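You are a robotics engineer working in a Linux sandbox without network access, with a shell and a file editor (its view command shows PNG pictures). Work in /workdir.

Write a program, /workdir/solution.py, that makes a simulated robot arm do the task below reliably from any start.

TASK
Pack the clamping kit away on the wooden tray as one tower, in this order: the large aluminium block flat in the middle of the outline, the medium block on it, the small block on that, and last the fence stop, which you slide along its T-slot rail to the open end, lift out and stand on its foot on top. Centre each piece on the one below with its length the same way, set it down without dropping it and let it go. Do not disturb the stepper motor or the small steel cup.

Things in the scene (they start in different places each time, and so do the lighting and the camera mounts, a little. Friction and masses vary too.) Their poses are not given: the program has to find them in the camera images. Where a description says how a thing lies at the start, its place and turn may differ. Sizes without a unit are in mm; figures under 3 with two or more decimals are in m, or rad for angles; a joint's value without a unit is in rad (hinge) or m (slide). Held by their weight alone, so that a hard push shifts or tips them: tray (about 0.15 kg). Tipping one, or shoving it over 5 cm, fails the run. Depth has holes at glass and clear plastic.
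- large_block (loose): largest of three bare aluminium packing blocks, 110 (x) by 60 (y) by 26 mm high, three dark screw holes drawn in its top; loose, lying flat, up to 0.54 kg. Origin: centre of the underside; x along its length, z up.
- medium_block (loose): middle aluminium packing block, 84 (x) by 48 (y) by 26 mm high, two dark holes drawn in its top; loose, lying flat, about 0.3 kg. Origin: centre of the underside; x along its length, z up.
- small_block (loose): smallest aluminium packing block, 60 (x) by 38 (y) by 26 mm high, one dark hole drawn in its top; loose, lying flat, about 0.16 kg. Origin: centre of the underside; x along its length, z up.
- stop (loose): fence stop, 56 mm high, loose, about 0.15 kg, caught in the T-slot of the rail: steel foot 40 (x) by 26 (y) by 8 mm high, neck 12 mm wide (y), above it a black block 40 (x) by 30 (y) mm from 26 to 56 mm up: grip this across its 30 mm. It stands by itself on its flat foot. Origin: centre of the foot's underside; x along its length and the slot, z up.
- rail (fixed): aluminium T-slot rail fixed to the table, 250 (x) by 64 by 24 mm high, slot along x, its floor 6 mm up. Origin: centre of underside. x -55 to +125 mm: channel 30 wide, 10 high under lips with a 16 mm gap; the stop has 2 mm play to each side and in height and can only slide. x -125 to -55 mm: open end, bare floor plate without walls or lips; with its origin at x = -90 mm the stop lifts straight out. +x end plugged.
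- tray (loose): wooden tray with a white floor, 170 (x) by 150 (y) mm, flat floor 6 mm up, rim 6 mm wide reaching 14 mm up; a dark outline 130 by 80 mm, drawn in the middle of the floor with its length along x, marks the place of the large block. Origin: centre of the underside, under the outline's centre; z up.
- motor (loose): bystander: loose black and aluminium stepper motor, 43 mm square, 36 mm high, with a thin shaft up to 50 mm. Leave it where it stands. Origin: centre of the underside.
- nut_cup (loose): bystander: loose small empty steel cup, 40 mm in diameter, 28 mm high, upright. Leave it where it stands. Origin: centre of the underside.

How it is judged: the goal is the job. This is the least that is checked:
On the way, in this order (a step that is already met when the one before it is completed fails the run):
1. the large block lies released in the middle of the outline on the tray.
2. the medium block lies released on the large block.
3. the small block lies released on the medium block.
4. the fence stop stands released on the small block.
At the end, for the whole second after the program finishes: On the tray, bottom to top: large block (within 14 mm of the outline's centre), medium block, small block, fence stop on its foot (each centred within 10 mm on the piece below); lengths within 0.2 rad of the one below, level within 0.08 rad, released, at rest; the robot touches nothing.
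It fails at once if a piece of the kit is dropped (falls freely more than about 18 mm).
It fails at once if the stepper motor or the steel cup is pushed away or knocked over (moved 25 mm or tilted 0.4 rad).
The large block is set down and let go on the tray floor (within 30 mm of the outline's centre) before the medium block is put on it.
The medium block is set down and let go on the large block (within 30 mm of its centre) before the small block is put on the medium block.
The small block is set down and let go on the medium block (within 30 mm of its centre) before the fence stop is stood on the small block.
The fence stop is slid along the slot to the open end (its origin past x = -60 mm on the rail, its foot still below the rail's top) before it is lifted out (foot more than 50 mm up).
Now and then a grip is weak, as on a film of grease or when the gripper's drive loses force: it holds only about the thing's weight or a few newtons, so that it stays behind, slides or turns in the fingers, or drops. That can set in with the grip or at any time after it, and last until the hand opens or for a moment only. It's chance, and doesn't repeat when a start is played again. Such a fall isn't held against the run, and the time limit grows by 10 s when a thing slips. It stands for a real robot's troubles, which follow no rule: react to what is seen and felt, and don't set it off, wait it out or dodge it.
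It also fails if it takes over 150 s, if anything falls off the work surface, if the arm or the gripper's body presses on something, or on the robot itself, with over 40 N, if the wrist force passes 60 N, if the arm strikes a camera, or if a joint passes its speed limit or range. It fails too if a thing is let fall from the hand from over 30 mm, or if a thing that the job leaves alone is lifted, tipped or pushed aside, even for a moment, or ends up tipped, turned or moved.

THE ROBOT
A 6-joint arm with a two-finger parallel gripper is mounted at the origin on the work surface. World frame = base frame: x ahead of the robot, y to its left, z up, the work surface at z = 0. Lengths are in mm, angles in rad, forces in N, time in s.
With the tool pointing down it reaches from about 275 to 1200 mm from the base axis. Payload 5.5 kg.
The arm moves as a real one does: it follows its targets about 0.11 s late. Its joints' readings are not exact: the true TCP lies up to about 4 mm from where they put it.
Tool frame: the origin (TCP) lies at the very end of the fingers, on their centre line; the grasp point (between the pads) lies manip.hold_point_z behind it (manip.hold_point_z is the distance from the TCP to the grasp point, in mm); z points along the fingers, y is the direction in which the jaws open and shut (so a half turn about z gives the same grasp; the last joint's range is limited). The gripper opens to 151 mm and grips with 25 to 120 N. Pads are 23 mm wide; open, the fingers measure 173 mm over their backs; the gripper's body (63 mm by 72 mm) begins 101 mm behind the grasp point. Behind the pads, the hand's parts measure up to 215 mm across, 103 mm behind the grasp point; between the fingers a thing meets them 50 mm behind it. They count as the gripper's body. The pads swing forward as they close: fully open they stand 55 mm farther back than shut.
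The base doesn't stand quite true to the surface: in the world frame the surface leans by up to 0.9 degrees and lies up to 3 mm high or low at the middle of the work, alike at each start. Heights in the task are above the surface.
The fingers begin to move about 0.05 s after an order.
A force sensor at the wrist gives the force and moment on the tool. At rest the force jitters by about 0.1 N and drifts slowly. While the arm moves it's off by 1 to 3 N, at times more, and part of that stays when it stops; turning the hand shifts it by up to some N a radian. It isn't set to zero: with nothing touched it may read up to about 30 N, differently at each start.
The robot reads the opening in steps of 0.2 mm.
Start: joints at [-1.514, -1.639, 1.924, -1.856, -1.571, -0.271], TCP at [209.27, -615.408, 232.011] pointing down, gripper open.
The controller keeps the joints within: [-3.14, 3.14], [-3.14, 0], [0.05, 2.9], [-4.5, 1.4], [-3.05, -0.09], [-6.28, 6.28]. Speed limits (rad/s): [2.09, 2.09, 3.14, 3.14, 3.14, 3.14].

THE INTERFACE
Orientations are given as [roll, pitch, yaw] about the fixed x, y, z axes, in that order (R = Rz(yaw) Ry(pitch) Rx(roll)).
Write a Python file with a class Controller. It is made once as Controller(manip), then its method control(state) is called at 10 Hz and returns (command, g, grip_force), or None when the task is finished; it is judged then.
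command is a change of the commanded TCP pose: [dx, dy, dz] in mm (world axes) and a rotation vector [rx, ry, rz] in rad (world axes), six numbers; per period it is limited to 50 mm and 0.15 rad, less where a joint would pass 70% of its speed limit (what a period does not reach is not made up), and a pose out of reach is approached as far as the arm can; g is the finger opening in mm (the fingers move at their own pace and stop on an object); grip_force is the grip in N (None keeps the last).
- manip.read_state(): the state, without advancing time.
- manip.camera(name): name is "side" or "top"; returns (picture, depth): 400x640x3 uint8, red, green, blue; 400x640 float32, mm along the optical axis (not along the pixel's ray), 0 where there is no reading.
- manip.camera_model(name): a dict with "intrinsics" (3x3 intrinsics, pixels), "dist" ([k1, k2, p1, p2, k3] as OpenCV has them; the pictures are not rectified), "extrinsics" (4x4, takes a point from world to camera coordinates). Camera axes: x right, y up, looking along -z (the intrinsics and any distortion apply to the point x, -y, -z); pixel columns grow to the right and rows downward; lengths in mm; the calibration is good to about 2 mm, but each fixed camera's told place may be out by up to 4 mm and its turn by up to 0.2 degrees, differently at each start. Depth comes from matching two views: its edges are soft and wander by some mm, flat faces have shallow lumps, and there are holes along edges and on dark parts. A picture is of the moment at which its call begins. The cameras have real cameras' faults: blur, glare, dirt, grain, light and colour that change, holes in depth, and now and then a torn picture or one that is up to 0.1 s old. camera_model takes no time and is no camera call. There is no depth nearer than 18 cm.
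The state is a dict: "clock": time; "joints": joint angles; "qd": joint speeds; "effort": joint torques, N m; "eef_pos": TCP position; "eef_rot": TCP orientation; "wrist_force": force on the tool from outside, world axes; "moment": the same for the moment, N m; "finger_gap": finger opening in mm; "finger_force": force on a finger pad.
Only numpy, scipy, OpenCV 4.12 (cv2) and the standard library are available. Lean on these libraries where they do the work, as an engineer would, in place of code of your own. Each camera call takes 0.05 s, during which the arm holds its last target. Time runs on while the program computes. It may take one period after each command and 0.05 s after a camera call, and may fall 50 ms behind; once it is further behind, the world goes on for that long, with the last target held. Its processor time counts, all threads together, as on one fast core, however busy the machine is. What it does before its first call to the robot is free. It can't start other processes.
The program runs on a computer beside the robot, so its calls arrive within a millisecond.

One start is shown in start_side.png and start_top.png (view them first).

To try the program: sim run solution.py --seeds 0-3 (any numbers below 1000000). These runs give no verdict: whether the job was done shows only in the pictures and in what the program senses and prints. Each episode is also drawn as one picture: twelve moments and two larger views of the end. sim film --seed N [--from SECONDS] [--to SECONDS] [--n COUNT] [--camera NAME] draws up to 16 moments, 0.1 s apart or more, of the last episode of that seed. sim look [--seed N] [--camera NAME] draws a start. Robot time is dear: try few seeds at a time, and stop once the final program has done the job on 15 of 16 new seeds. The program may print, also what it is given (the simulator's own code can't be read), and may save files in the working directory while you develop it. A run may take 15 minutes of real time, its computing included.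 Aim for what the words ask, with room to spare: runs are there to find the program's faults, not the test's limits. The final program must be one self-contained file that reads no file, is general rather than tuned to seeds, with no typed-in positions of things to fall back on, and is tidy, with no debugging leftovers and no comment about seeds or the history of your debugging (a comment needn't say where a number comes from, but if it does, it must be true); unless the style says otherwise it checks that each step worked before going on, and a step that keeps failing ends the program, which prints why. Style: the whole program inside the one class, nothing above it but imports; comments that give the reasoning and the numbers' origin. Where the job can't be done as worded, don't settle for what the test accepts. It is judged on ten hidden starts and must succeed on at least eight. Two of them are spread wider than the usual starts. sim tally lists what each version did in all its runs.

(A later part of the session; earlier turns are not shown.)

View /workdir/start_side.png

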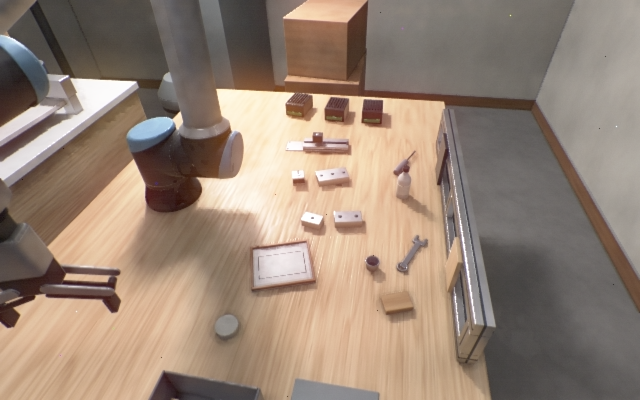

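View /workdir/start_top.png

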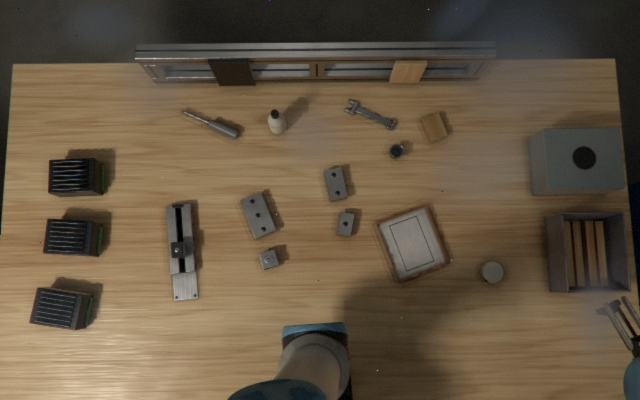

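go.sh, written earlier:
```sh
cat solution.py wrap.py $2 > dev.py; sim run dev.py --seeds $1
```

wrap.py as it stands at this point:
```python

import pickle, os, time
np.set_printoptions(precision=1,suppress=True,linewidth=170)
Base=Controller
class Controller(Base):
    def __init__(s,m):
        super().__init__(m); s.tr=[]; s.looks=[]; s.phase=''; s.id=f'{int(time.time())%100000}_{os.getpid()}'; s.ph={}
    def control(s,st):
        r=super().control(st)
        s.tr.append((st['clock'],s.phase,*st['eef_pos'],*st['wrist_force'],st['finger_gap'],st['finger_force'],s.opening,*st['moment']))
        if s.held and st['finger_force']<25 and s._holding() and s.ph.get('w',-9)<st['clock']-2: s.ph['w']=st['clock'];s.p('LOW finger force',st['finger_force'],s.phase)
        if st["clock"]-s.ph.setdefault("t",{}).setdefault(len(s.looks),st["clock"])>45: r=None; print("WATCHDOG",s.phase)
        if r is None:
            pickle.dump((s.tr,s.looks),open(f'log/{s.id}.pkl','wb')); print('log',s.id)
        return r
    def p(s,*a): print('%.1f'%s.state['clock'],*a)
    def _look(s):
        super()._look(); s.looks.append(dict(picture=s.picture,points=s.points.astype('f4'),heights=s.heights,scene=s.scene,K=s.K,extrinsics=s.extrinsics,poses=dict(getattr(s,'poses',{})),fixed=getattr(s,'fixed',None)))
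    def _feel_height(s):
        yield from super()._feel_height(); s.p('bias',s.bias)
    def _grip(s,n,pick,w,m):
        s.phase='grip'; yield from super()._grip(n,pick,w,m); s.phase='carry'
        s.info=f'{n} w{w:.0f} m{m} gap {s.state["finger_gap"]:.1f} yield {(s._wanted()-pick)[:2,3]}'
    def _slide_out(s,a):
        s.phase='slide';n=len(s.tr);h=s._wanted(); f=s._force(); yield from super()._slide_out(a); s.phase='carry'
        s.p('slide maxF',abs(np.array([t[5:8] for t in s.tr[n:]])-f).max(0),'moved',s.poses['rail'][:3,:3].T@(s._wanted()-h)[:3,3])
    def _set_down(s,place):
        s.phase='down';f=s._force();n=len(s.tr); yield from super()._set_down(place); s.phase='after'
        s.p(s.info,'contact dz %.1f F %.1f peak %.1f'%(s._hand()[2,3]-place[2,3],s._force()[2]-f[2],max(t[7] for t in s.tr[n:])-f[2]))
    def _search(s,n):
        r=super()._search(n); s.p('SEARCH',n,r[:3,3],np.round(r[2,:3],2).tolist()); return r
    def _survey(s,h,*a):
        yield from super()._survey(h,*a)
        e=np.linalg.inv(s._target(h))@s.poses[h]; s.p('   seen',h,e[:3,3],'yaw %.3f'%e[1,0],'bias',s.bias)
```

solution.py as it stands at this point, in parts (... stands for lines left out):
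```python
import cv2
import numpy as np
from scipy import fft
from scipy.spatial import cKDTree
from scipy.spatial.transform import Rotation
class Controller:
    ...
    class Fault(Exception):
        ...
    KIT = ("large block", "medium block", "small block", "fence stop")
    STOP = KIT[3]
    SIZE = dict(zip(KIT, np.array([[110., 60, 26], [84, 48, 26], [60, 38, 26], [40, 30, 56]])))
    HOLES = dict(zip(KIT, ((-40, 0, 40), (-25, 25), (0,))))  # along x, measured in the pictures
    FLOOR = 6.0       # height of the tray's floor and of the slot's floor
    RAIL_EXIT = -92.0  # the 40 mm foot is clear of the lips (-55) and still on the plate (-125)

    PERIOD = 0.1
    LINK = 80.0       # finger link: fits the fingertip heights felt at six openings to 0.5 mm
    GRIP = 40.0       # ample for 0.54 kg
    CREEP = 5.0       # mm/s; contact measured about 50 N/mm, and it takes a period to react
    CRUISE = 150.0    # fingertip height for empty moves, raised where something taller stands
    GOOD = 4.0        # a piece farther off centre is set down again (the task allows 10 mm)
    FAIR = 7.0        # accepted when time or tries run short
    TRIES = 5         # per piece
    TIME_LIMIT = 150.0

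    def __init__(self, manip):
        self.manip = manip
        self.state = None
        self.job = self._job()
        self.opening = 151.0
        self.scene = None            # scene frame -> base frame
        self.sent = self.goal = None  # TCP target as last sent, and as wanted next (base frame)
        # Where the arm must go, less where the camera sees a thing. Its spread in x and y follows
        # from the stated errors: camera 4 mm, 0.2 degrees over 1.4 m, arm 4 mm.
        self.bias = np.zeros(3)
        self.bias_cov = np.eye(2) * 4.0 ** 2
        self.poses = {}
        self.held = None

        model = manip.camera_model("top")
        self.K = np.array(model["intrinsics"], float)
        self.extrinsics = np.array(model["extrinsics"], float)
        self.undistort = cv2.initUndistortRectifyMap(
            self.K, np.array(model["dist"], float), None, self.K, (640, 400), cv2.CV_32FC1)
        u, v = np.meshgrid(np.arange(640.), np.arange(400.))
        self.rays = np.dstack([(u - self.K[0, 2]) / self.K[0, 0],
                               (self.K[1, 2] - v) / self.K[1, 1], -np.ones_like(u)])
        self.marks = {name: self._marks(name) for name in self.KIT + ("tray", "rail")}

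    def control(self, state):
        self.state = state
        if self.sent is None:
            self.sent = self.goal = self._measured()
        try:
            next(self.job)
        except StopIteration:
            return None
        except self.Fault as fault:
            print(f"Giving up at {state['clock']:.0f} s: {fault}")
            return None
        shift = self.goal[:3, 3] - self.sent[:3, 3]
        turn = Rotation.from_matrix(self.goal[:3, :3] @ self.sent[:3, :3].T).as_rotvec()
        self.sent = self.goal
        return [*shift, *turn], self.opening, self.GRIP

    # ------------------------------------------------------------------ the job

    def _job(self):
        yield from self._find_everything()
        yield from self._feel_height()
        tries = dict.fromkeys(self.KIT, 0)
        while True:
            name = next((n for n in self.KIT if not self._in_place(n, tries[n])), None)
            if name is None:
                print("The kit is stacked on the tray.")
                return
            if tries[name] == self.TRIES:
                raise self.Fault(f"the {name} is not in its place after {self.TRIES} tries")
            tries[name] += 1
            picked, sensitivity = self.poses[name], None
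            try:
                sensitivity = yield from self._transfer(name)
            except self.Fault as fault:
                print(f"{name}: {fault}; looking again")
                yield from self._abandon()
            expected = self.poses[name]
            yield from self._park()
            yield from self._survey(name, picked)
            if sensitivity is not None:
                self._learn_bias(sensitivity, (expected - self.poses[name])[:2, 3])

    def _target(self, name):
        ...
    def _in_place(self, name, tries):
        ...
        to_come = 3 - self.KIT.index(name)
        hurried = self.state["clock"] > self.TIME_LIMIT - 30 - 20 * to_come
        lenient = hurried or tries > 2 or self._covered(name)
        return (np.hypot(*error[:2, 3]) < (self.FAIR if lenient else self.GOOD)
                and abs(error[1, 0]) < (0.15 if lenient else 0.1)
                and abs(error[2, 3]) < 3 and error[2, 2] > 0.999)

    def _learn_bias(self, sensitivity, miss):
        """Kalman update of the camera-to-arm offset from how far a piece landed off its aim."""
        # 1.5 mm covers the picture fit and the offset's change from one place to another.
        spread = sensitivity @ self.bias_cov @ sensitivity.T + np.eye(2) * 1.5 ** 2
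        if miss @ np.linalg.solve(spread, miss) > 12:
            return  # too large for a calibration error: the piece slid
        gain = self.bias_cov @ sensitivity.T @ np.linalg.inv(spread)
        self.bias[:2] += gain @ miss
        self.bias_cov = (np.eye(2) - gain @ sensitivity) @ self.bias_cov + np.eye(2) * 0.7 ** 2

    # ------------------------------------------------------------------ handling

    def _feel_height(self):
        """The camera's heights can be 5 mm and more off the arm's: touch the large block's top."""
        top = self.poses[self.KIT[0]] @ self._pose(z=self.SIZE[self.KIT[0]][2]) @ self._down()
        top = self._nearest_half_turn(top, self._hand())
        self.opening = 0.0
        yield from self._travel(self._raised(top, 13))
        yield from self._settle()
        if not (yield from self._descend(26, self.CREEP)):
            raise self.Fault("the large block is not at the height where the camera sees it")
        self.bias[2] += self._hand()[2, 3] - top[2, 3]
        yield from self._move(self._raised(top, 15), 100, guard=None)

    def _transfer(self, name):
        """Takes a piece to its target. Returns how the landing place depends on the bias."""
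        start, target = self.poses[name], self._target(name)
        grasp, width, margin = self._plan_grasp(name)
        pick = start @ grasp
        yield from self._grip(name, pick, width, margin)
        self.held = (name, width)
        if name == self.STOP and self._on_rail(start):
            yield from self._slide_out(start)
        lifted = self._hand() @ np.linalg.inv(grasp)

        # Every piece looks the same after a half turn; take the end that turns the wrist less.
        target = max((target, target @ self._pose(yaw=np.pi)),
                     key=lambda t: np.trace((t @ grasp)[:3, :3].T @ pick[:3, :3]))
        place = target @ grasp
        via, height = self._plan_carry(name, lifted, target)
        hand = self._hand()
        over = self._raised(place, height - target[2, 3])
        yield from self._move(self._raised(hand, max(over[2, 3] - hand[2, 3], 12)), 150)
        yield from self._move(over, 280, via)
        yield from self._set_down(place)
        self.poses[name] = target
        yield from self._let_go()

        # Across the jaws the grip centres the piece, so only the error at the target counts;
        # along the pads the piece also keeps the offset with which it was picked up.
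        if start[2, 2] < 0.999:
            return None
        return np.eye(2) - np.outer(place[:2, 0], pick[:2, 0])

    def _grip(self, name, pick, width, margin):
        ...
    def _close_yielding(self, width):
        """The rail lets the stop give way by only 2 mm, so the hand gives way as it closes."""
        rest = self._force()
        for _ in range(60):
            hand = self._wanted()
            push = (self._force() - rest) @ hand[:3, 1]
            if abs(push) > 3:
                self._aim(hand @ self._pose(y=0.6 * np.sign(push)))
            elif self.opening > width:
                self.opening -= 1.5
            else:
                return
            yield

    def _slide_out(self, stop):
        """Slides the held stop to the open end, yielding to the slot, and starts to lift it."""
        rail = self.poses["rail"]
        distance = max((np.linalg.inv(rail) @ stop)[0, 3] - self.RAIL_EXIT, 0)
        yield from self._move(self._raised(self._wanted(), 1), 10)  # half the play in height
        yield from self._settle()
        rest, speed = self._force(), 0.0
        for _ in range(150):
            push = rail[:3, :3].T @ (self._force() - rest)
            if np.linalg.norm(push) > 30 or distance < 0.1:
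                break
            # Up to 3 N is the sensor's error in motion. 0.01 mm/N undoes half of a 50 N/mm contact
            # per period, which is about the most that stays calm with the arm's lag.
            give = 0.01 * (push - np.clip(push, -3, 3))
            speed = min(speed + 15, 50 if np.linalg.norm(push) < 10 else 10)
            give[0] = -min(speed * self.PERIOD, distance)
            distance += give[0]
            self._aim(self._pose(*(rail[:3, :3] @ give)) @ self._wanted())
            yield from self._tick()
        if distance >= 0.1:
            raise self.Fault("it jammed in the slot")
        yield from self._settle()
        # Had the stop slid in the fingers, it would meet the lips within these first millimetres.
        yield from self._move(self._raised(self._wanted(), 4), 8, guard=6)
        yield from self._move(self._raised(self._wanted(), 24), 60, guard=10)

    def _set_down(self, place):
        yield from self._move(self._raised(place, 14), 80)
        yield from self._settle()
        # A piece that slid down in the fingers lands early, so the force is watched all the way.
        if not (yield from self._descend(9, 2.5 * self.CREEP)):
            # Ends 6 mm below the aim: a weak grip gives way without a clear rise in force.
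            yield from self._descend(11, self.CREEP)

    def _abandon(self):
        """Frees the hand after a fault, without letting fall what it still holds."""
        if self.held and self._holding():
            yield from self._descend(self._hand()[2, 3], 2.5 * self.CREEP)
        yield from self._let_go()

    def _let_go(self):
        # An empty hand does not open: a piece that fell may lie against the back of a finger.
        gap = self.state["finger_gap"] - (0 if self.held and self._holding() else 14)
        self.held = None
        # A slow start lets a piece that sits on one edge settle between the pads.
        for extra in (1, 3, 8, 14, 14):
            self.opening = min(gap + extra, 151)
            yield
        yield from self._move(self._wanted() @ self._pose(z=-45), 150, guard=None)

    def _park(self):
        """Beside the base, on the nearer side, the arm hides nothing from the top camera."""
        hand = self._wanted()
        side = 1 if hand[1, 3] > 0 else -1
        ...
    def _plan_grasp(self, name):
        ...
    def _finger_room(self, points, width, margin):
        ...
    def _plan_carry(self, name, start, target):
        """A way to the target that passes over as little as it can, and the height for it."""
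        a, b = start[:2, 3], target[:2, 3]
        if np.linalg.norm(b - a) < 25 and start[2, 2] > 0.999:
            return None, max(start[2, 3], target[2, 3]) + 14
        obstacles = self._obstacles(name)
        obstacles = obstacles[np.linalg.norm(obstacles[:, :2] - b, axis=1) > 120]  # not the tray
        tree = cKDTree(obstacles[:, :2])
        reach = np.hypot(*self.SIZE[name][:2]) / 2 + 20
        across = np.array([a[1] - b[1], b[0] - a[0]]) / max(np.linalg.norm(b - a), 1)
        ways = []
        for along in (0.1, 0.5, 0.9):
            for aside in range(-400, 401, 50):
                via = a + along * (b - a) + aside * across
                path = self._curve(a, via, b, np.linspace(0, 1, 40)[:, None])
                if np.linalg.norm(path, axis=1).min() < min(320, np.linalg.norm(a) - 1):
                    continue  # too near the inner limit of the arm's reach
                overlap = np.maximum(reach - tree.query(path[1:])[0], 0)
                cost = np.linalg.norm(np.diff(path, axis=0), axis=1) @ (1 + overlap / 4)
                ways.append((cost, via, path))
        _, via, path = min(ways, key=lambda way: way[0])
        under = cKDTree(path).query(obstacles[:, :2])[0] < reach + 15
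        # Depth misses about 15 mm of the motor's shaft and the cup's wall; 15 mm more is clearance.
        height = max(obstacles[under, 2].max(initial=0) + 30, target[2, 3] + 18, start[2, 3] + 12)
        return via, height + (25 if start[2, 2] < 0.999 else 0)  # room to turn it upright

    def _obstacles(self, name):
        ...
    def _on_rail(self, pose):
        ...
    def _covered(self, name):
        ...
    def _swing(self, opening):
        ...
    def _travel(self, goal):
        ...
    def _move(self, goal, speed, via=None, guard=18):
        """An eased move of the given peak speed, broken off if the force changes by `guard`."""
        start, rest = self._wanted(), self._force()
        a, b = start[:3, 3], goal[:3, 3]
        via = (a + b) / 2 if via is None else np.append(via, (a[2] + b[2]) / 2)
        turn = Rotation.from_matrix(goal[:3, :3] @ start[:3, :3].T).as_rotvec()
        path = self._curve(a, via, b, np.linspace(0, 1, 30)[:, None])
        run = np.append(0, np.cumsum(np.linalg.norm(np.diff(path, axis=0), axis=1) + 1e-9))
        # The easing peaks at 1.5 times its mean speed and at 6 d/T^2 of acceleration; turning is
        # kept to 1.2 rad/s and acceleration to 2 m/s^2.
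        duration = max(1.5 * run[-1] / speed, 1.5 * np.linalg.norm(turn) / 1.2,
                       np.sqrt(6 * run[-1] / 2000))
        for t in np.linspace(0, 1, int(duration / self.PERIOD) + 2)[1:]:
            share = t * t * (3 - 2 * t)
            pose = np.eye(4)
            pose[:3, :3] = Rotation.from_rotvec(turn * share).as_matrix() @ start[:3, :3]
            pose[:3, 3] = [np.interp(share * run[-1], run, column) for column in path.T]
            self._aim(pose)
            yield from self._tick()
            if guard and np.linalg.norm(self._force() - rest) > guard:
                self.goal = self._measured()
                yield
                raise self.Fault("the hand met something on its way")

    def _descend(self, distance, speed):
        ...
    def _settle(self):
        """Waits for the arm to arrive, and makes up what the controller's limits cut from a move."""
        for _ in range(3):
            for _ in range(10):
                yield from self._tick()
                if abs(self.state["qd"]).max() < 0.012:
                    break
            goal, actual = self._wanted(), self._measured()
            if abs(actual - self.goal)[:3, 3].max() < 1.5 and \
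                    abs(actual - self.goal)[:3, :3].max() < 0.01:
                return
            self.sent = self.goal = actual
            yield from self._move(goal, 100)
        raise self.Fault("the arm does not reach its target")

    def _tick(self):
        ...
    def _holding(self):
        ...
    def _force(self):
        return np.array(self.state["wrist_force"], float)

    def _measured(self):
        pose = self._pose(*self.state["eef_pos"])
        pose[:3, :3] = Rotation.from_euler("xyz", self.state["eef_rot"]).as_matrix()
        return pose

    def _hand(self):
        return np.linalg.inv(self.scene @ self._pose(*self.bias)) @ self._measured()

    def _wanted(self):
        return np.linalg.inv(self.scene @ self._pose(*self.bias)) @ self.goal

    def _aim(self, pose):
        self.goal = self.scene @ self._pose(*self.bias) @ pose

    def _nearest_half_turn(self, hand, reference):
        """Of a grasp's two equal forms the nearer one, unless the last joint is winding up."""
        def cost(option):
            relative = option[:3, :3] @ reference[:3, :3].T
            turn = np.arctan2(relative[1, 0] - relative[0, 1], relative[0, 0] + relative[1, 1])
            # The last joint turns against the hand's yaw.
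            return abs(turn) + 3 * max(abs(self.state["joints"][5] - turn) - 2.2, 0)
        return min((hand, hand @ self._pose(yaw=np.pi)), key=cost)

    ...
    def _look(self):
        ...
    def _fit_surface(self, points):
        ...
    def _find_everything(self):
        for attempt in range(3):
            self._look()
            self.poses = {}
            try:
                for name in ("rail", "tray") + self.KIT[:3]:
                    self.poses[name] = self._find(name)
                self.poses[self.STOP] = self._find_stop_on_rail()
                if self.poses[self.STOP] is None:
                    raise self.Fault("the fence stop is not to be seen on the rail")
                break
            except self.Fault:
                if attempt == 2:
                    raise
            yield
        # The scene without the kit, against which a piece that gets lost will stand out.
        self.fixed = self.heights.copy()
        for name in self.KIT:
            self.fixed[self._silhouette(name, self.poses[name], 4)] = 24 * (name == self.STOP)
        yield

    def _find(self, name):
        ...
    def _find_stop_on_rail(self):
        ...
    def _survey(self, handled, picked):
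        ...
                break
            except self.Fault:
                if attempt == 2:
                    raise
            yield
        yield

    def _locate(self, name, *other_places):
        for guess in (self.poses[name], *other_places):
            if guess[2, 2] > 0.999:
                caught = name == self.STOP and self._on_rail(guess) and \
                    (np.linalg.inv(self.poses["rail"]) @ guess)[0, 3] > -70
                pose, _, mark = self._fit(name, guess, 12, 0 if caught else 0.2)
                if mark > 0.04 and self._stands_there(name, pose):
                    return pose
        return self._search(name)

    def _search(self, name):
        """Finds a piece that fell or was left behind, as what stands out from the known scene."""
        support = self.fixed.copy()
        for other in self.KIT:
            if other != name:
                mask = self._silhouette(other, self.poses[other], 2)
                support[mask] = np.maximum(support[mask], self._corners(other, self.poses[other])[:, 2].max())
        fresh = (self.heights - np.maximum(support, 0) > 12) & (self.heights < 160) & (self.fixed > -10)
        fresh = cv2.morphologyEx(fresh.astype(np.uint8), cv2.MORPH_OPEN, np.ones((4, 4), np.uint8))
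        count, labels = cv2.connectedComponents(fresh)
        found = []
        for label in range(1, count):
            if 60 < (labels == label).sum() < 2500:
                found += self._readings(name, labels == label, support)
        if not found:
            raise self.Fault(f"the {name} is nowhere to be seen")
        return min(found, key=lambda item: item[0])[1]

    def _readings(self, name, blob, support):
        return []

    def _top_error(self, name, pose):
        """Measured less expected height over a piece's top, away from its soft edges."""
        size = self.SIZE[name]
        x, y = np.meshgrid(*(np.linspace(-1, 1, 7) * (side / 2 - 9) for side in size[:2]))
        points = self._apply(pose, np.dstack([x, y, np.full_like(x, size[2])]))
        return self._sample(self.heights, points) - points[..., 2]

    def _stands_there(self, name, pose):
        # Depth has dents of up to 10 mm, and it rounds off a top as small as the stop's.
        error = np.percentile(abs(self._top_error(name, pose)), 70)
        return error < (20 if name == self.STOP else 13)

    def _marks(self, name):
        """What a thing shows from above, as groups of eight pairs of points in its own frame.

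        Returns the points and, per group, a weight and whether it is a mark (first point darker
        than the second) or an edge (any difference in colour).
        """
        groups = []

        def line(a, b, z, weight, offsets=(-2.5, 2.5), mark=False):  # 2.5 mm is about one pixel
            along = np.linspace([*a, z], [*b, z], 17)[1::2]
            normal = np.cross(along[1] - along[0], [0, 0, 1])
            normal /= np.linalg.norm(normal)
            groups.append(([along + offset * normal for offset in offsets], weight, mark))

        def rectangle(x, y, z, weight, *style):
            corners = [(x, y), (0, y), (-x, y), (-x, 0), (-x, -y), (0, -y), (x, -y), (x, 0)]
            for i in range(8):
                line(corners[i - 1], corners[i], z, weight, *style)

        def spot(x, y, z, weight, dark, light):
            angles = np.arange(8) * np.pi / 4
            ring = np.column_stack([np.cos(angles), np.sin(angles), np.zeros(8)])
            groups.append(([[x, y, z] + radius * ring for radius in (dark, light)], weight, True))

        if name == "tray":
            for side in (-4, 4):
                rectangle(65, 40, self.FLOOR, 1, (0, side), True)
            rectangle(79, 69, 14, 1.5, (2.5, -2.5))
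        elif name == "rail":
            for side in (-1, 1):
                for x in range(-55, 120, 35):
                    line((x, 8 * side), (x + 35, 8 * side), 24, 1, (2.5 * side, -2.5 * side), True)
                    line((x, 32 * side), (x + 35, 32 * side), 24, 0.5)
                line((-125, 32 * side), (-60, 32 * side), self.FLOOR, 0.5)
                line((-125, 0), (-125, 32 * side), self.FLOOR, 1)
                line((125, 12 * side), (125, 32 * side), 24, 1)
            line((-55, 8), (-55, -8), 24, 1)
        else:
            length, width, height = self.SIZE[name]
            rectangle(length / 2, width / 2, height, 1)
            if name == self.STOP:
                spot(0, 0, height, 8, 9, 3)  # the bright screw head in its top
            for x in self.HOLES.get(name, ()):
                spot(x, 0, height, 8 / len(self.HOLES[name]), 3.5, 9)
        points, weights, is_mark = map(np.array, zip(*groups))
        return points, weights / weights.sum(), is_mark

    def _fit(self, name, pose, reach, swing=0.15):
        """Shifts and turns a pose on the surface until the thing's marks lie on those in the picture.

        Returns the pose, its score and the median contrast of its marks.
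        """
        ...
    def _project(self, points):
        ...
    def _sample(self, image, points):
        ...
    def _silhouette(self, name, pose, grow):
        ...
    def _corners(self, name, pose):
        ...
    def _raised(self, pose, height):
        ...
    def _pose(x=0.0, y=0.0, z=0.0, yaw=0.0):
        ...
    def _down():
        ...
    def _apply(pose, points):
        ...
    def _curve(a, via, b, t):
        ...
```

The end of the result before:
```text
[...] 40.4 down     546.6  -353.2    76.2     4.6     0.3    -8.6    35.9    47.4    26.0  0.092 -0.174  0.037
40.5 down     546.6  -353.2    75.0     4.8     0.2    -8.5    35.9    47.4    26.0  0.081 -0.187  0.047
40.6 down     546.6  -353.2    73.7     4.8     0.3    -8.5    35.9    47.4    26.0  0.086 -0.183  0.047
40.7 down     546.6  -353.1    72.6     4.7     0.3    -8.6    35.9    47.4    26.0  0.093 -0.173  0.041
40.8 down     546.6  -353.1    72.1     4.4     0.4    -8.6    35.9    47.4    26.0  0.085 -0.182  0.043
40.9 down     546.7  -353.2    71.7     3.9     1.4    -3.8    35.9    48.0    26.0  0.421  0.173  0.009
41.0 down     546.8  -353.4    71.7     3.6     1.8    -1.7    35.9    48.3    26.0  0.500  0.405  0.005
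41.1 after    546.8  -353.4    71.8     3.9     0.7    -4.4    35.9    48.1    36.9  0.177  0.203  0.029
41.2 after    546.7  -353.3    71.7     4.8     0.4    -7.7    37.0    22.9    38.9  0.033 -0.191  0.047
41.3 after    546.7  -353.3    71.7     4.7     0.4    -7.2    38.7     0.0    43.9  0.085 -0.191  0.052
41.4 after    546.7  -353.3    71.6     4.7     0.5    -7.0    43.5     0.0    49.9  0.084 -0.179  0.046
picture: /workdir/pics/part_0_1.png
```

```bash
cd /workdir; cat > e1.py <<'E'
class Controller(Controller):
    def _job(s):
        yield from s._find_everything()
        for yaw,w in((np.pi/2,40),(0,30)):
            p=s._nearest_half_turn(s.poses[s.STOP]@s._pose(z=32,yaw=yaw)@s._down(),s._hand())
            s.opening=w+44
            yield from s._travel(s._raised(p,30)); yield from s._settle()
            yield from s._move(p,80,guard=8); yield from s._settle(); yield
            m0=s.state['moment'].copy();f0=s._force();n=0
            while s.opening>w and n<3:
                s.opening-=2.5 if w==40 else 2; yield
                m=(s.state['moment']-m0)@p[:3,0];f=(s._force()-f0)@p[:3,1]
                print(s.opening,'%.1f M %.3f F %.1f ff %.2f'%(s.state['finger_gap'],m,f,s.state['finger_force']))
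                n+=abs(f)>3
                if abs(f)>8:break
            print(p[:2,1]*10); s.opening=w+44; yield; yield; yield
            yield from s._move(s._raised(p,30),100)
E
sh go.sh 1 e1.py
```

```text
seed 1: ran (15.32 s, 0.47 s of it while the program computed)
  peaks (forces smoothed over 0.04 s; joint_speed as a share of its limit): {'wrist_N': 11.86, 'joint_speed': 0.39}
  printed:
    81.5 81.5 M -0.003 F 0.0 ff 0.00
    79.0 79.1 M -0.004 F -0.0 ff 0.00
    76.5 76.7 M -0.004 F 0.1 ff 0.00
    74.0 74.1 M -0.006 F 0.2 ff 0.00
    71.5 71.7 M -0.005 F 0.1 ff 0.00
    69.0 69.1 M 0.000 F 0.2 ff 0.00
    66.5 66.7 M -0.007 F -0.0 ff 0.00
    64.0 64.1 M -0.002 F -0.1 ff 0.00
    61.5 61.7 M 0.001 F -0.0 ff 0.00
    59.0 59.0 M -0.001 F -0.1 ff 0.00
    56.5 56.6 M 0.006 F 0.1 ff 0.00
    54.0 54.0 M 0.006 F -0.2 ff 0.00
    51.5 51.6 M 0.003 F 0.2 ff 0.00
    49.0 49.0 M -0.040 F 0.2 ff 0.00
    46.5 46.6 M -0.007 F -0.0 ff 0.00
    44.0 44.2 M 0.037 F -0.1 ff 0.00
    41.5 41.6 M 0.001 F -0.1 ff 0.00
    39.0 39.4 M 0.045 F 0.1 ff 15.08
    [-6.3 -7.8]
    72 72.2 M -0.010 F 0.3 ff 0.00
    70 70.0 M -0.010 F 0.1 ff 0.00
    68 68.1 M -0.005 F -0.2 ff 0.00
    66 66.0 M -0.002 F -0.0 ff 0.00
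    64 64.1 M -0.008 F 0.0 ff 0.00
    62 62.1 M -0.006 F 0.1 ff 0.00
    60 60.0 M 0.004 F -0.0 ff 0.00
    58 58.1 M -0.004 F 0.1 ff 0.00
    56 56.2 M -0.002 F 0.3 ff 0.00
    54 54.0 M -0.011 F 0.1 ff 0.00
    52 52.1 M 0.002 F 0.1 ff 0.00
    50 50.2 M -0.006 F 0.0 ff 0.00
    48 48.0 M -0.005 F 0.1 ff 0.00
    46 46.1 M 0.001 F -0.0 ff 0.00
    44 44.0 M -0.024 F 0.1 ff 0.02
    42 42.1 M -0.077 F -0.1 ff 0.10
    40 40.2 M -0.704 F 2.0 ff 0.83
    38 38.2 M -1.877 F 4.5 ff 2.31
    36 36.1 M -2.963 F 7.3 ff 3.67
    34 34.2 M -4.028 F 9.9 ff 5.02
    [ 7.8 -6.3]
    log 18222_24517
seed 1 drawn, picture: /workdir/pics/film_21_1.png
1 run
```

```bash
cd /workdir; python3 - <<'E'
s=open('solution.py').read()
def rep(a,b,n=1):
    global s
    assert s.count(a)>=1,a
    s=s.replace(a,b)
def between(a,b,new):
    global s
    i=s.index(a);j=s.index(b,i);s=s[:i]+new+s[j:]
between("        self.scene = None  ","        self.poses = {}",'''        self.scene = None  # scene frame -> base frame
        self.goal = None   # TCP target in the scene frame
        self.sent = None   # TCP target as last sent, in the base frame
        # Where the arm must go, less where the camera sees a thing. In x and y it is an affine
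        # function of the place. The spreads follow from the stated errors: camera 4 mm and 0.2
        # degrees over 1.4 m, arm 4 mm.
        self.bias = np.zeros(6)
        self.bias_cov = np.diag([6, 0.004, 0.004] * 2) ** 2
        self.height_bias = 0.0
''')
between("        if self.sent is None:","    # -------",'''        if self.sent is None:
            self.sent = self._measured()
        try:
            next(self.job)
        except StopIteration:
            return None
        except self.Fault as fault:
            print(f"Giving up at {state['clock']:.0f} s: {fault}")
            return None
        target = self.sent if self.goal is None else self.scene @ self._offset(self.goal) @ self.goal
        shift = target[:3, 3] - self.sent[:3, 3]
        turn = Rotation.from_matrix(target[:3, :3] @ self.sent[:3, :3].T).as_rotvec()
        self.sent = target
        return [*shift, *turn], self.opening, self.GRIP

''')
rep("        yield from self._feel_height()\n","        self.goal = self._hand()\n        yield from self._feel_offset()\n        yield from self._feel_height()\n")
between("    def _learn_bias","    def _feel_height",'''    # ------------------------------------------------------------------ calibration

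    def _basis(self, pose):
        """The matrix that turns the six bias terms into the x and y offset at a place."""
        return np.kron(np.eye(2), [1, pose[0, 3] - 550, pose[1, 3]])  # about the middle of the work

    def _offset(self, pose):
        return self._pose(*self._basis(pose) @ self.bias, self.height_bias)

    def _learn_bias(self, sensitivity, miss):
        """Kalman update of the bias from how far off something was felt or landed."""
        # 1.2 mm covers the picture fit and what is not affine in the offset.
        spread = sensitivity @ self.bias_cov @ sensitivity.T + np.eye(len(miss)) * 1.2 ** 2
        if miss @ np.linalg.solve(spread, miss) > 14:
            return  # too large for a calibration error: the piece slid
        gain = self.bias_cov @ sensitivity.T @ np.linalg.inv(spread)
        self.bias += gain @ miss
        self.bias_cov -= gain @ sensitivity @ self.bias_cov
        self.goal = self._hand()

    def _feel_offset(self):
        """Touches two sides of the stop's block with the inside of a pad.

        Camera and arm together can be 15 mm apart, more than the room between some pieces. The
        stop's block stands clear above its neighbours, so wide open fingers fit around it anyway.
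        """
        stop, margin = self.poses[self.STOP], 21
        for axis in (0, 1):
            self.opening = self.SIZE[self.STOP][axis] + 2 * margin
            around = stop @ self._pose(z=42 - self._swing(self.opening), yaw=(1 - axis) * np.pi / 2)
            around = self._nearest_half_turn(around @ self._down(), self.goal)
            yield from self._travel(self._raised(around, 28))
            yield from self._settle()
            yield from self._move(around, 80, guard=8)
            yield from self._settle()
            direction, rest = -stop[:3, axis], np.array(self.state["moment"])
            for _ in range(30):
                self.goal = self._pose(*1.5 * direction) @ self.goal
                yield
                # Pushing the stop takes under 1 N, which the force hides but the moment, over the
                # 0.3 m of the hand, shows; so does the pad, which reads zero while it is free.
                moment = (self.state["moment"] - rest) @ around[:3, 0]
                if self.state["finger_force"] > 0.05 or abs(moment) > 0.3:
                    break
            else:
                raise self.Fault("the fence stop is not felt where the camera sees it")
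            # On average the touch came half a step ago.
            miss = (self._hand() - around)[:3, 3] @ direction - 0.75 - margin
            self._learn_bias(direction[None, :2] @ self._basis(stop), np.array([miss]))
            yield from self._move(self._pose(*-8 * direction) @ self._hand(), 100)
            yield from self._move(self._raised(self.goal, 28), 150)

''')
rep("    def _transfer(self","    # ------------------------------------------------------------------ handling\n\n    def _transfer(self")
rep("        self.bias[2] += self._hand()[2, 3] - top[2, 3]\n","        self.height_bias = self._hand()[2, 3] - top[2, 3]\n        self.goal = self._hand()\n")
rep("return np.eye(2) - np.outer(place[:2, 0], pick[:2, 0])","return self._basis(place) - np.outer(place[:2, 0], pick[:2, 0]) @ self._basis(pick)")
between("    def _hand(self)","    def _nearest_half",'''    def _hand(self):
        """The measured TCP in the scene frame."""
        pose = np.linalg.inv(self.scene) @ self._measured()
        # The offset is a function of the corrected place, hence twice.
        return np.linalg.inv(self._offset(np.linalg.inv(self._offset(pose)) @ pose)) @ pose

''')
import re
s=s.replace("self._wanted()","self.goal")
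s=re.sub(r"self\._aim\((.*)\)\n",r"self.goal = \1\n",s)
rep("                self.goal = self._measured()\n","                self.goal = self._hand()\n")
between("            goal, actual = self.goal, self._measured()","            yield from self._move(goal, 100)",'''            goal, actual = self.goal, self._hand()
            if abs(actual - goal)[:3, 3].max() < 1.5 and abs(actual - goal)[:3, :3].max() < 0.01:
                return
            self.sent, self.goal = self._measured(), actual
''')
rep("guard=18","guard=22")
rep("    CRUISE = 150.0    # fingertip height for empty moves, raised where something taller stands\n","")
# set-down zone
rep("yield from self._set_down(place)","yield from self._set_down(place, self._droop(name))")
between("    def _set_down","    def _abandon",'''    def _set_down(self, place, droop):
        yield from self._move(self._raised(place, droop), 100)
        yield from self._settle()
        # A piece that slid down in the fingers lands early, so the force is watched all the way.
        if not (yield from self._descend(droop - 4, 3 * self.CREEP)):
            # Ends 6 mm below the aim: a weak grip gives way without a clear rise in force.
            yield from self._descend(10, self.CREEP)

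    def _droop(self, name):
        """How far a piece can slide down and still be held: the pads' overlap with it."""
        return 27 if name == self.STOP else 18

''')
rep("max(start[2, 3], target[2, 3]) + 14","max(start[2, 3], target[2, 3]) + self._droop(name)")
rep("        height = max(obstacles[under, 2].max(initial=0) + 30, target[2, 3] + 18, start[2, 3] + 12)","        height = max(obstacles[under, 2].max(initial=0) + 30, start[2, 3] + 12,\n                     target[2, 3] + self._droop(name) + 4)")
between("    def _let_go","        yield from self._move(self.goal @ self._pose(z=-45)",'''    def _let_go(self):
        # An empty hand stays as it is: a piece that fell may lie against the back of a finger.
        lost, self.held = self.held and not self._holding(), None
        gap = self.state["finger_gap"]
        # A slow start lets a piece that sits on one edge settle between the pads.
        for extra in () if lost else (2, 4, 9, 16, 16):
            self.opening = min(gap + extra, 151)
            yield
''')
between("    def _locate","    def _search",'''    def _locate(self, name, *other_places):
        for guess in (self.poses[name], *other_places):
            if guess[2, 2] > 0.999 and not (name == self.STOP and self._on_rail(guess)):
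                pose, _, mark = self._fit(name, guess, 12, 0.2)
                if mark > self.CLEAR_MARK and self._stands_there(name, pose):
                    return pose
        pose = self._find_stop_on_rail() if name == self.STOP else None
        return self._search(name) if pose is None else pose

''')
rep("    TRIES = 5 ","    CLEAR_MARK = 0.15  # holes showed 0.5 to 1 of log contrast, 0.28 under dirt on the lens\n    TRIES = 5 ")
between("    def _readings","    def _top_error",'''    def _readings(self, name, blob, support):
        """The ways in which a piece could lie to make this blob, each with its misfit in mm."""
        size = self.SIZE[name]
        core = cv2.distanceTransform(blob.astype(np.uint8), cv2.DIST_L2, 3)
        core = self.points[core >= min(4, 0.7 * core.max())]  # clear of the soft edges
        centre, floor = core.mean(axis=0), max(np.median(support[blob]), 0)
        normal = np.linalg.svd(core - centre, full_matrices=False)[2][2]
        normal *= np.sign(normal[2])
        # Depth cannot tell a tilt of under 0.12 rad, nor any on a top as small as the stop's.
        if name == self.STOP or not 0.7 < normal[2] < np.cos(0.12):
            normal = np.array([0, 0, 1.0])
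        tilt = Rotation.align_vectors(normal, [0, 0, 1])[0].as_matrix()
        face = (self.points[blob] - centre) @ tilt
        face = face[face[:, 2] > -max(0.5 * (centre[2] - floor), 13), :2]
        middle, extent, angle = cv2.minAreaRect(face.astype(np.float32))
        centre = centre + tilt @ [*middle, 0]

        readings = []
        x, y, z = np.eye(3)
        # The piece's axis that points up, and the one that runs along a side of the rectangle.
        for up, along in ((z, x), (z, y), (y, x), (y, z), (x, y), (x, z)):
            frame = np.array([along, np.cross(up, along), up])
            length, width, thickness = abs(frame) @ size
            misfit = (abs(extent[0] - length) + abs(extent[1] - width)
                      + 0.7 * abs(centre[2] - floor - thickness))
            for half_turn in (0,) if up is z else (0, np.pi):
                pose = np.eye(4)
                pose[:3, :3] = tilt @ self._pose(yaw=np.radians(angle) + half_turn)[:3, :3] @ frame
                pose[:3, 3] = centre - normal * thickness / 2 - pose[:3, 2] * size[2] / 2
                if up is z:
                    if name == self.STOP:
                        pose[2, 3] = floor
                    pose, _, mark = self._fit(name, self._seated(name, pose), 10, 0.3)
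                    readings.append((misfit - 40 * np.clip(mark - self.CLEAR_MARK, 0, 0.4), pose))
                else:
                    readings.append((misfit + 5 - self._top_end(name, pose, up), pose))
        return readings

    def _seated(self, name, pose):
        """A level piece near the height of its target or of the surface rests on that."""
        target = self._target(name)
        rest = target[2, 3] if np.hypot(*(pose - target)[:2, 3]) < 30 else 0
        if pose[2, 2] > 0.999 and pose[2, 3] - rest < (5 if rest == 0 else 8) and pose[2, 3] > rest - 8:
            return self._raised(pose, rest - pose[2, 3])
        return pose

    def _top_end(self, name, pose, up):
        """Evidence, -1 to 1, that a piece on its side has its top where the pose says."""
        if name == self.STOP:
            # The black block is higher and darker than the neck and foot.
            ends = np.array([[0, 0, 42], [0, 0, 14]]) + up * self.SIZE[name] / 2
            patch = np.mgrid[-6:7:3, -6:7:3, -6:7:3].reshape(3, -1).T * (1 - up)
            points = self._apply(pose, ends[:, None] + patch)
            high, light = (self._sample(image, points).reshape(2, -1).mean(axis=1)
                           for image in (self.heights, self.picture))
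            return np.tanh((high[0] - high[1]) / 8 + (light[1] - light[0]) / 0.3)
        # A block's holes show, foreshortened, only if its top faces the camera.
        if (self.extrinsics @ self.scene @ pose)[:3, 2:].prod(axis=1).sum() > 0:
            return 0.0
        return np.tanh(self._fit(name, pose, 6, 0.15)[2] - self.CLEAR_MARK)

''')
open('solution.py','w').write(s)
w=open('wrap.py').read()
w=w.replace("s._wanted()","s.goal").replace("def _set_down(s,place)","def _set_down(s,place,d)").replace("_set_down(place)","_set_down(place,d)")
w=w.replace("s.p('bias',s.bias)","s.p('bias',s.b(),s.height_bias)").replace("'bias',s.bias)","'bias',s.b())")
w+='''    def b(s): return s.bias*[1,1e3,1e3,1,1e3,1e3]
'''
open('wrap.py','w').write(w)
E
sh go.sh 1-4
```

```text
seed 1: ran (95.5 s, 0.9 s of it while the program computed)
  peaks (forces smoothed over 0.04 s; joint_speed as a share of its limit): {'wrist_N': 15.02, 'joint_speed': 0.65}
  printed:
    19.7 bias [  1.1   0.   -0.1 -10.8  -0.1   0.9] -0.029532337888653615
    26.2 large block w60 m13 gap 58.6 yield [0. 0.] contact dz -0.4 F 5.4 peak 6.4
    30.1    seen large block [-1.5 -0.1  0. ] yaw 0.021 bias [  1.1   0.   -0.1 -10.8  -0.1   0.9]
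    34.5 LOW finger force 12.138463407754898 carry
    medium block: it slipped out of the fingers; looking again
    38.0    seen medium block [-162.1 -381.3  -32. ] yaw 0.471 bias [  1.7   0.4   2.1 -11.    0.1   0.8]
    53.7 medium block w48 m13 gap 46.4 yield [0. 0.] contact dz -1.2 F 4.0 peak 6.4
    57.4    seen medium block [-2.   0.4  0. ] yaw 0.000 bias [  1.7   0.4   2.1 -11.    0.1   0.8]
    68.1 small block w38 m13 gap 36.3 yield [0. 0.] contact dz -1.1 F 3.1 peak 7.7
    71.5    seen small block [-2.5 -0.6  0. ] yaw -0.040 bias [  1.9   1.8   3.9 -11.2   0.6   0.6]
    82.0 slide maxF [ 4.8  3.  11.1] moved [-87.8  -0.   29. ]
    90.5 fence stop w30 m13 gap 28.7 yield [0. 0.] contact dz -2.1 F 2.8 peak 7.2
    94.2    seen fence stop [-0.   1.5  0. ] yaw -0.019 bias [  2.7   1.4   5.7 -10.7  -0.    0.1]
    The kit is stacked on the tray.
    log 18379_25164
seed 2: ran (91.31 s, 1.01 s of it while the program computed)
  peaks (forces smoothed over 0.04 s; joint_speed as a share of its limit): {'wrist_N': 17.38, 'joint_speed': 0.66}
  printed:
    20.0 bias [-3.3  0.  -0.6 -4.7  0.  -0.8] -0.5730466410946171
    28.5 large block w60 m13 gap 58.6 yield [0. 0.] contact dz 0.1 F 6.4 peak 7.3
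    32.4    seen large block [-3.2 -0.1  0. ] yaw 0.008 bias [-3.3  0.  -0.6 -4.7  0.  -0.8]
    37.4 LOW finger force 22.604522109031677 carry
    41.6 medium block w84 m13 gap 83.2 yield [0. 0.] contact dz 3.3 F 4.2 peak 5.5
    45.2    seen medium block [-1.4 -0.5  0. ] yaw 0.010 bias [-5.1 -0.5  3.1 -4.4  0.4 -2.1]
    49.6 LOW finger force 8.85700598359108 carry
    small block: it slipped out of the fingers; looking again
    53.4    seen small block [  77.4 -145.7  -58. ] yaw -0.944 bias [-5.6 -0.8  4.2 -4.  -0.2 -2.1]
    62.6 small block w38 m13 gap 36.1 yield [0. 0.] contact dz 0.5 F 2.7 peak 5.6
    66.3    seen small block [-0.8 -0.8  0. ] yaw 0.000 bias [-5.6 -0.8  4.2 -4.  -0.2 -2.1]
    78.0 slide maxF [1.6 5.9 5.8] moved [-128.     0.1   29. ]
    86.4 fence stop w30 m13 gap 28.7 yield [0. 0.] contact dz -0.0 F 3.0 peak 5.1
    90.0    seen fence stop [0. 0. 0.] yaw -0.019 bias [-5.7 -0.9  4.6 -4.  -0.3 -1.9]
    The kit is stacked on the tray.
    log 18379_25167
seed 3: ran (86.22 s, 0.97 s of it while the program computed)
  peaks (forces smoothed over 0.04 s; joint_speed as a share of its limit): {'wrist_N': 14.37, 'joint_speed': 0.56}
  printed:
    18.8 bias [-1.8 -0.1  0.2 -1.1 -0.   0.1] -2.2321995470384337
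    32.9 large block w60 m13 gap 58.6 yield [0. 0.] contact dz 1.3 F 6.4 peak 9.0
    36.6    seen large block [-0.3  1.   0. ] yaw 0.008 bias [-1.8 -0.1  0.2 -1.1 -0.   0.1]
    46.7 medium block w48 m13 gap 46.6 yield [0. 0.] contact dz 1.3 F 4.3 peak 10.1
    50.3    seen medium block [-2.3 -1.2  0. ] yaw 0.030 bias [-1.7 -0.1  0.5 -0.7 -0.1  1.2]
    60.3 small block w38 m13 gap 36.3 yield [0. 0.] contact dz 0.7 F 3.1 peak 8.5
    63.8    seen small block [ 1.1 -0.2  0. ] yaw 0.096 bias [-1.2 -0.8  3.  -0.4 -0.9  0.9]
    74.6 slide maxF [1.1 0.8 6.3] moved [-93.5   0.   29. ]
    81.5 fence stop w30 m13 gap 28.4 yield [0. 0.] contact dz 1.5 F 2.3 peak 5.1
    84.9    seen fence stop [ 1.1 -0.3  0. ] yaw -0.019 bias [-1.  -0.7  3.5 -0.3 -1.5  0.5]
    The kit is stacked on the tray.
    log 18379_25168
seed 4: ran (76.64 s, 0.89 s of it while the program computed)
  peaks (forces smoothed over 0.04 s; joint_speed as a share of its limit): {'wrist_N': 17.38, 'joint_speed': 0.61}
  printed:
    17.0 bias [ 2.8 -0.   0.3 -2.4  0.  -0.3] 6.330897005446445
    24.6 large block w60 m13 gap 58.6 yield [0. 0.] contact dz -0.1 F 5.3 peak 9.3
    28.2    seen large block [-0.4  1.4  0. ] yaw 0.008 bias [ 2.8 -0.   0.3 -2.4  0.  -0.3]
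    38.8 medium block w48 m13 gap 46.4 yield [0. 0.] contact dz 0.1 F 3.9 peak 9.8
    42.3    seen medium block [-0.5 -0.1  0. ] yaw 0.000 bias [ 2.9  0.1  0.3 -1.6 -0.1 -2. ]
    51.5 small block w38 m13 gap 36.1 yield [0. 0.] contact dz 0.1 F 2.2 peak 7.2
    54.9    seen small block [0.5 0.1 0. ] yaw 0.000 bias [ 2.7 -0.1  0.9 -1.5 -0.2 -2. ]
    61.6 LOW finger force 18.356035351753235 slide
    63.7 LOW finger force 9.540296494960785 slide
    66.1 slide maxF [0.5 0.8 0.9] moved [-119.6   -0.    29. ]
    72.0 fence stop w30 m13 gap 29.4 yield [0. 0.] contact dz 12.5 F 4.8 peak 16.7
    75.3    seen fence stop [-1.3 -0.9  0. ] yaw 0.000 bias [ 2.5 -0.1  1.2 -1.6 -0.2 -2.1]
    The kit is stacked on the tray.
    log 18379_25172
seed 1 drawn, picture: /workdir/pics/film_25_1.png
seed 2 drawn, picture: /workdir/pics/film_25_2.png
seed 3 drawn, picture: /workdir/pics/film_25_3.png
seed 4 drawn, picture: /workdir/pics/film_25_4.png
4 run
```

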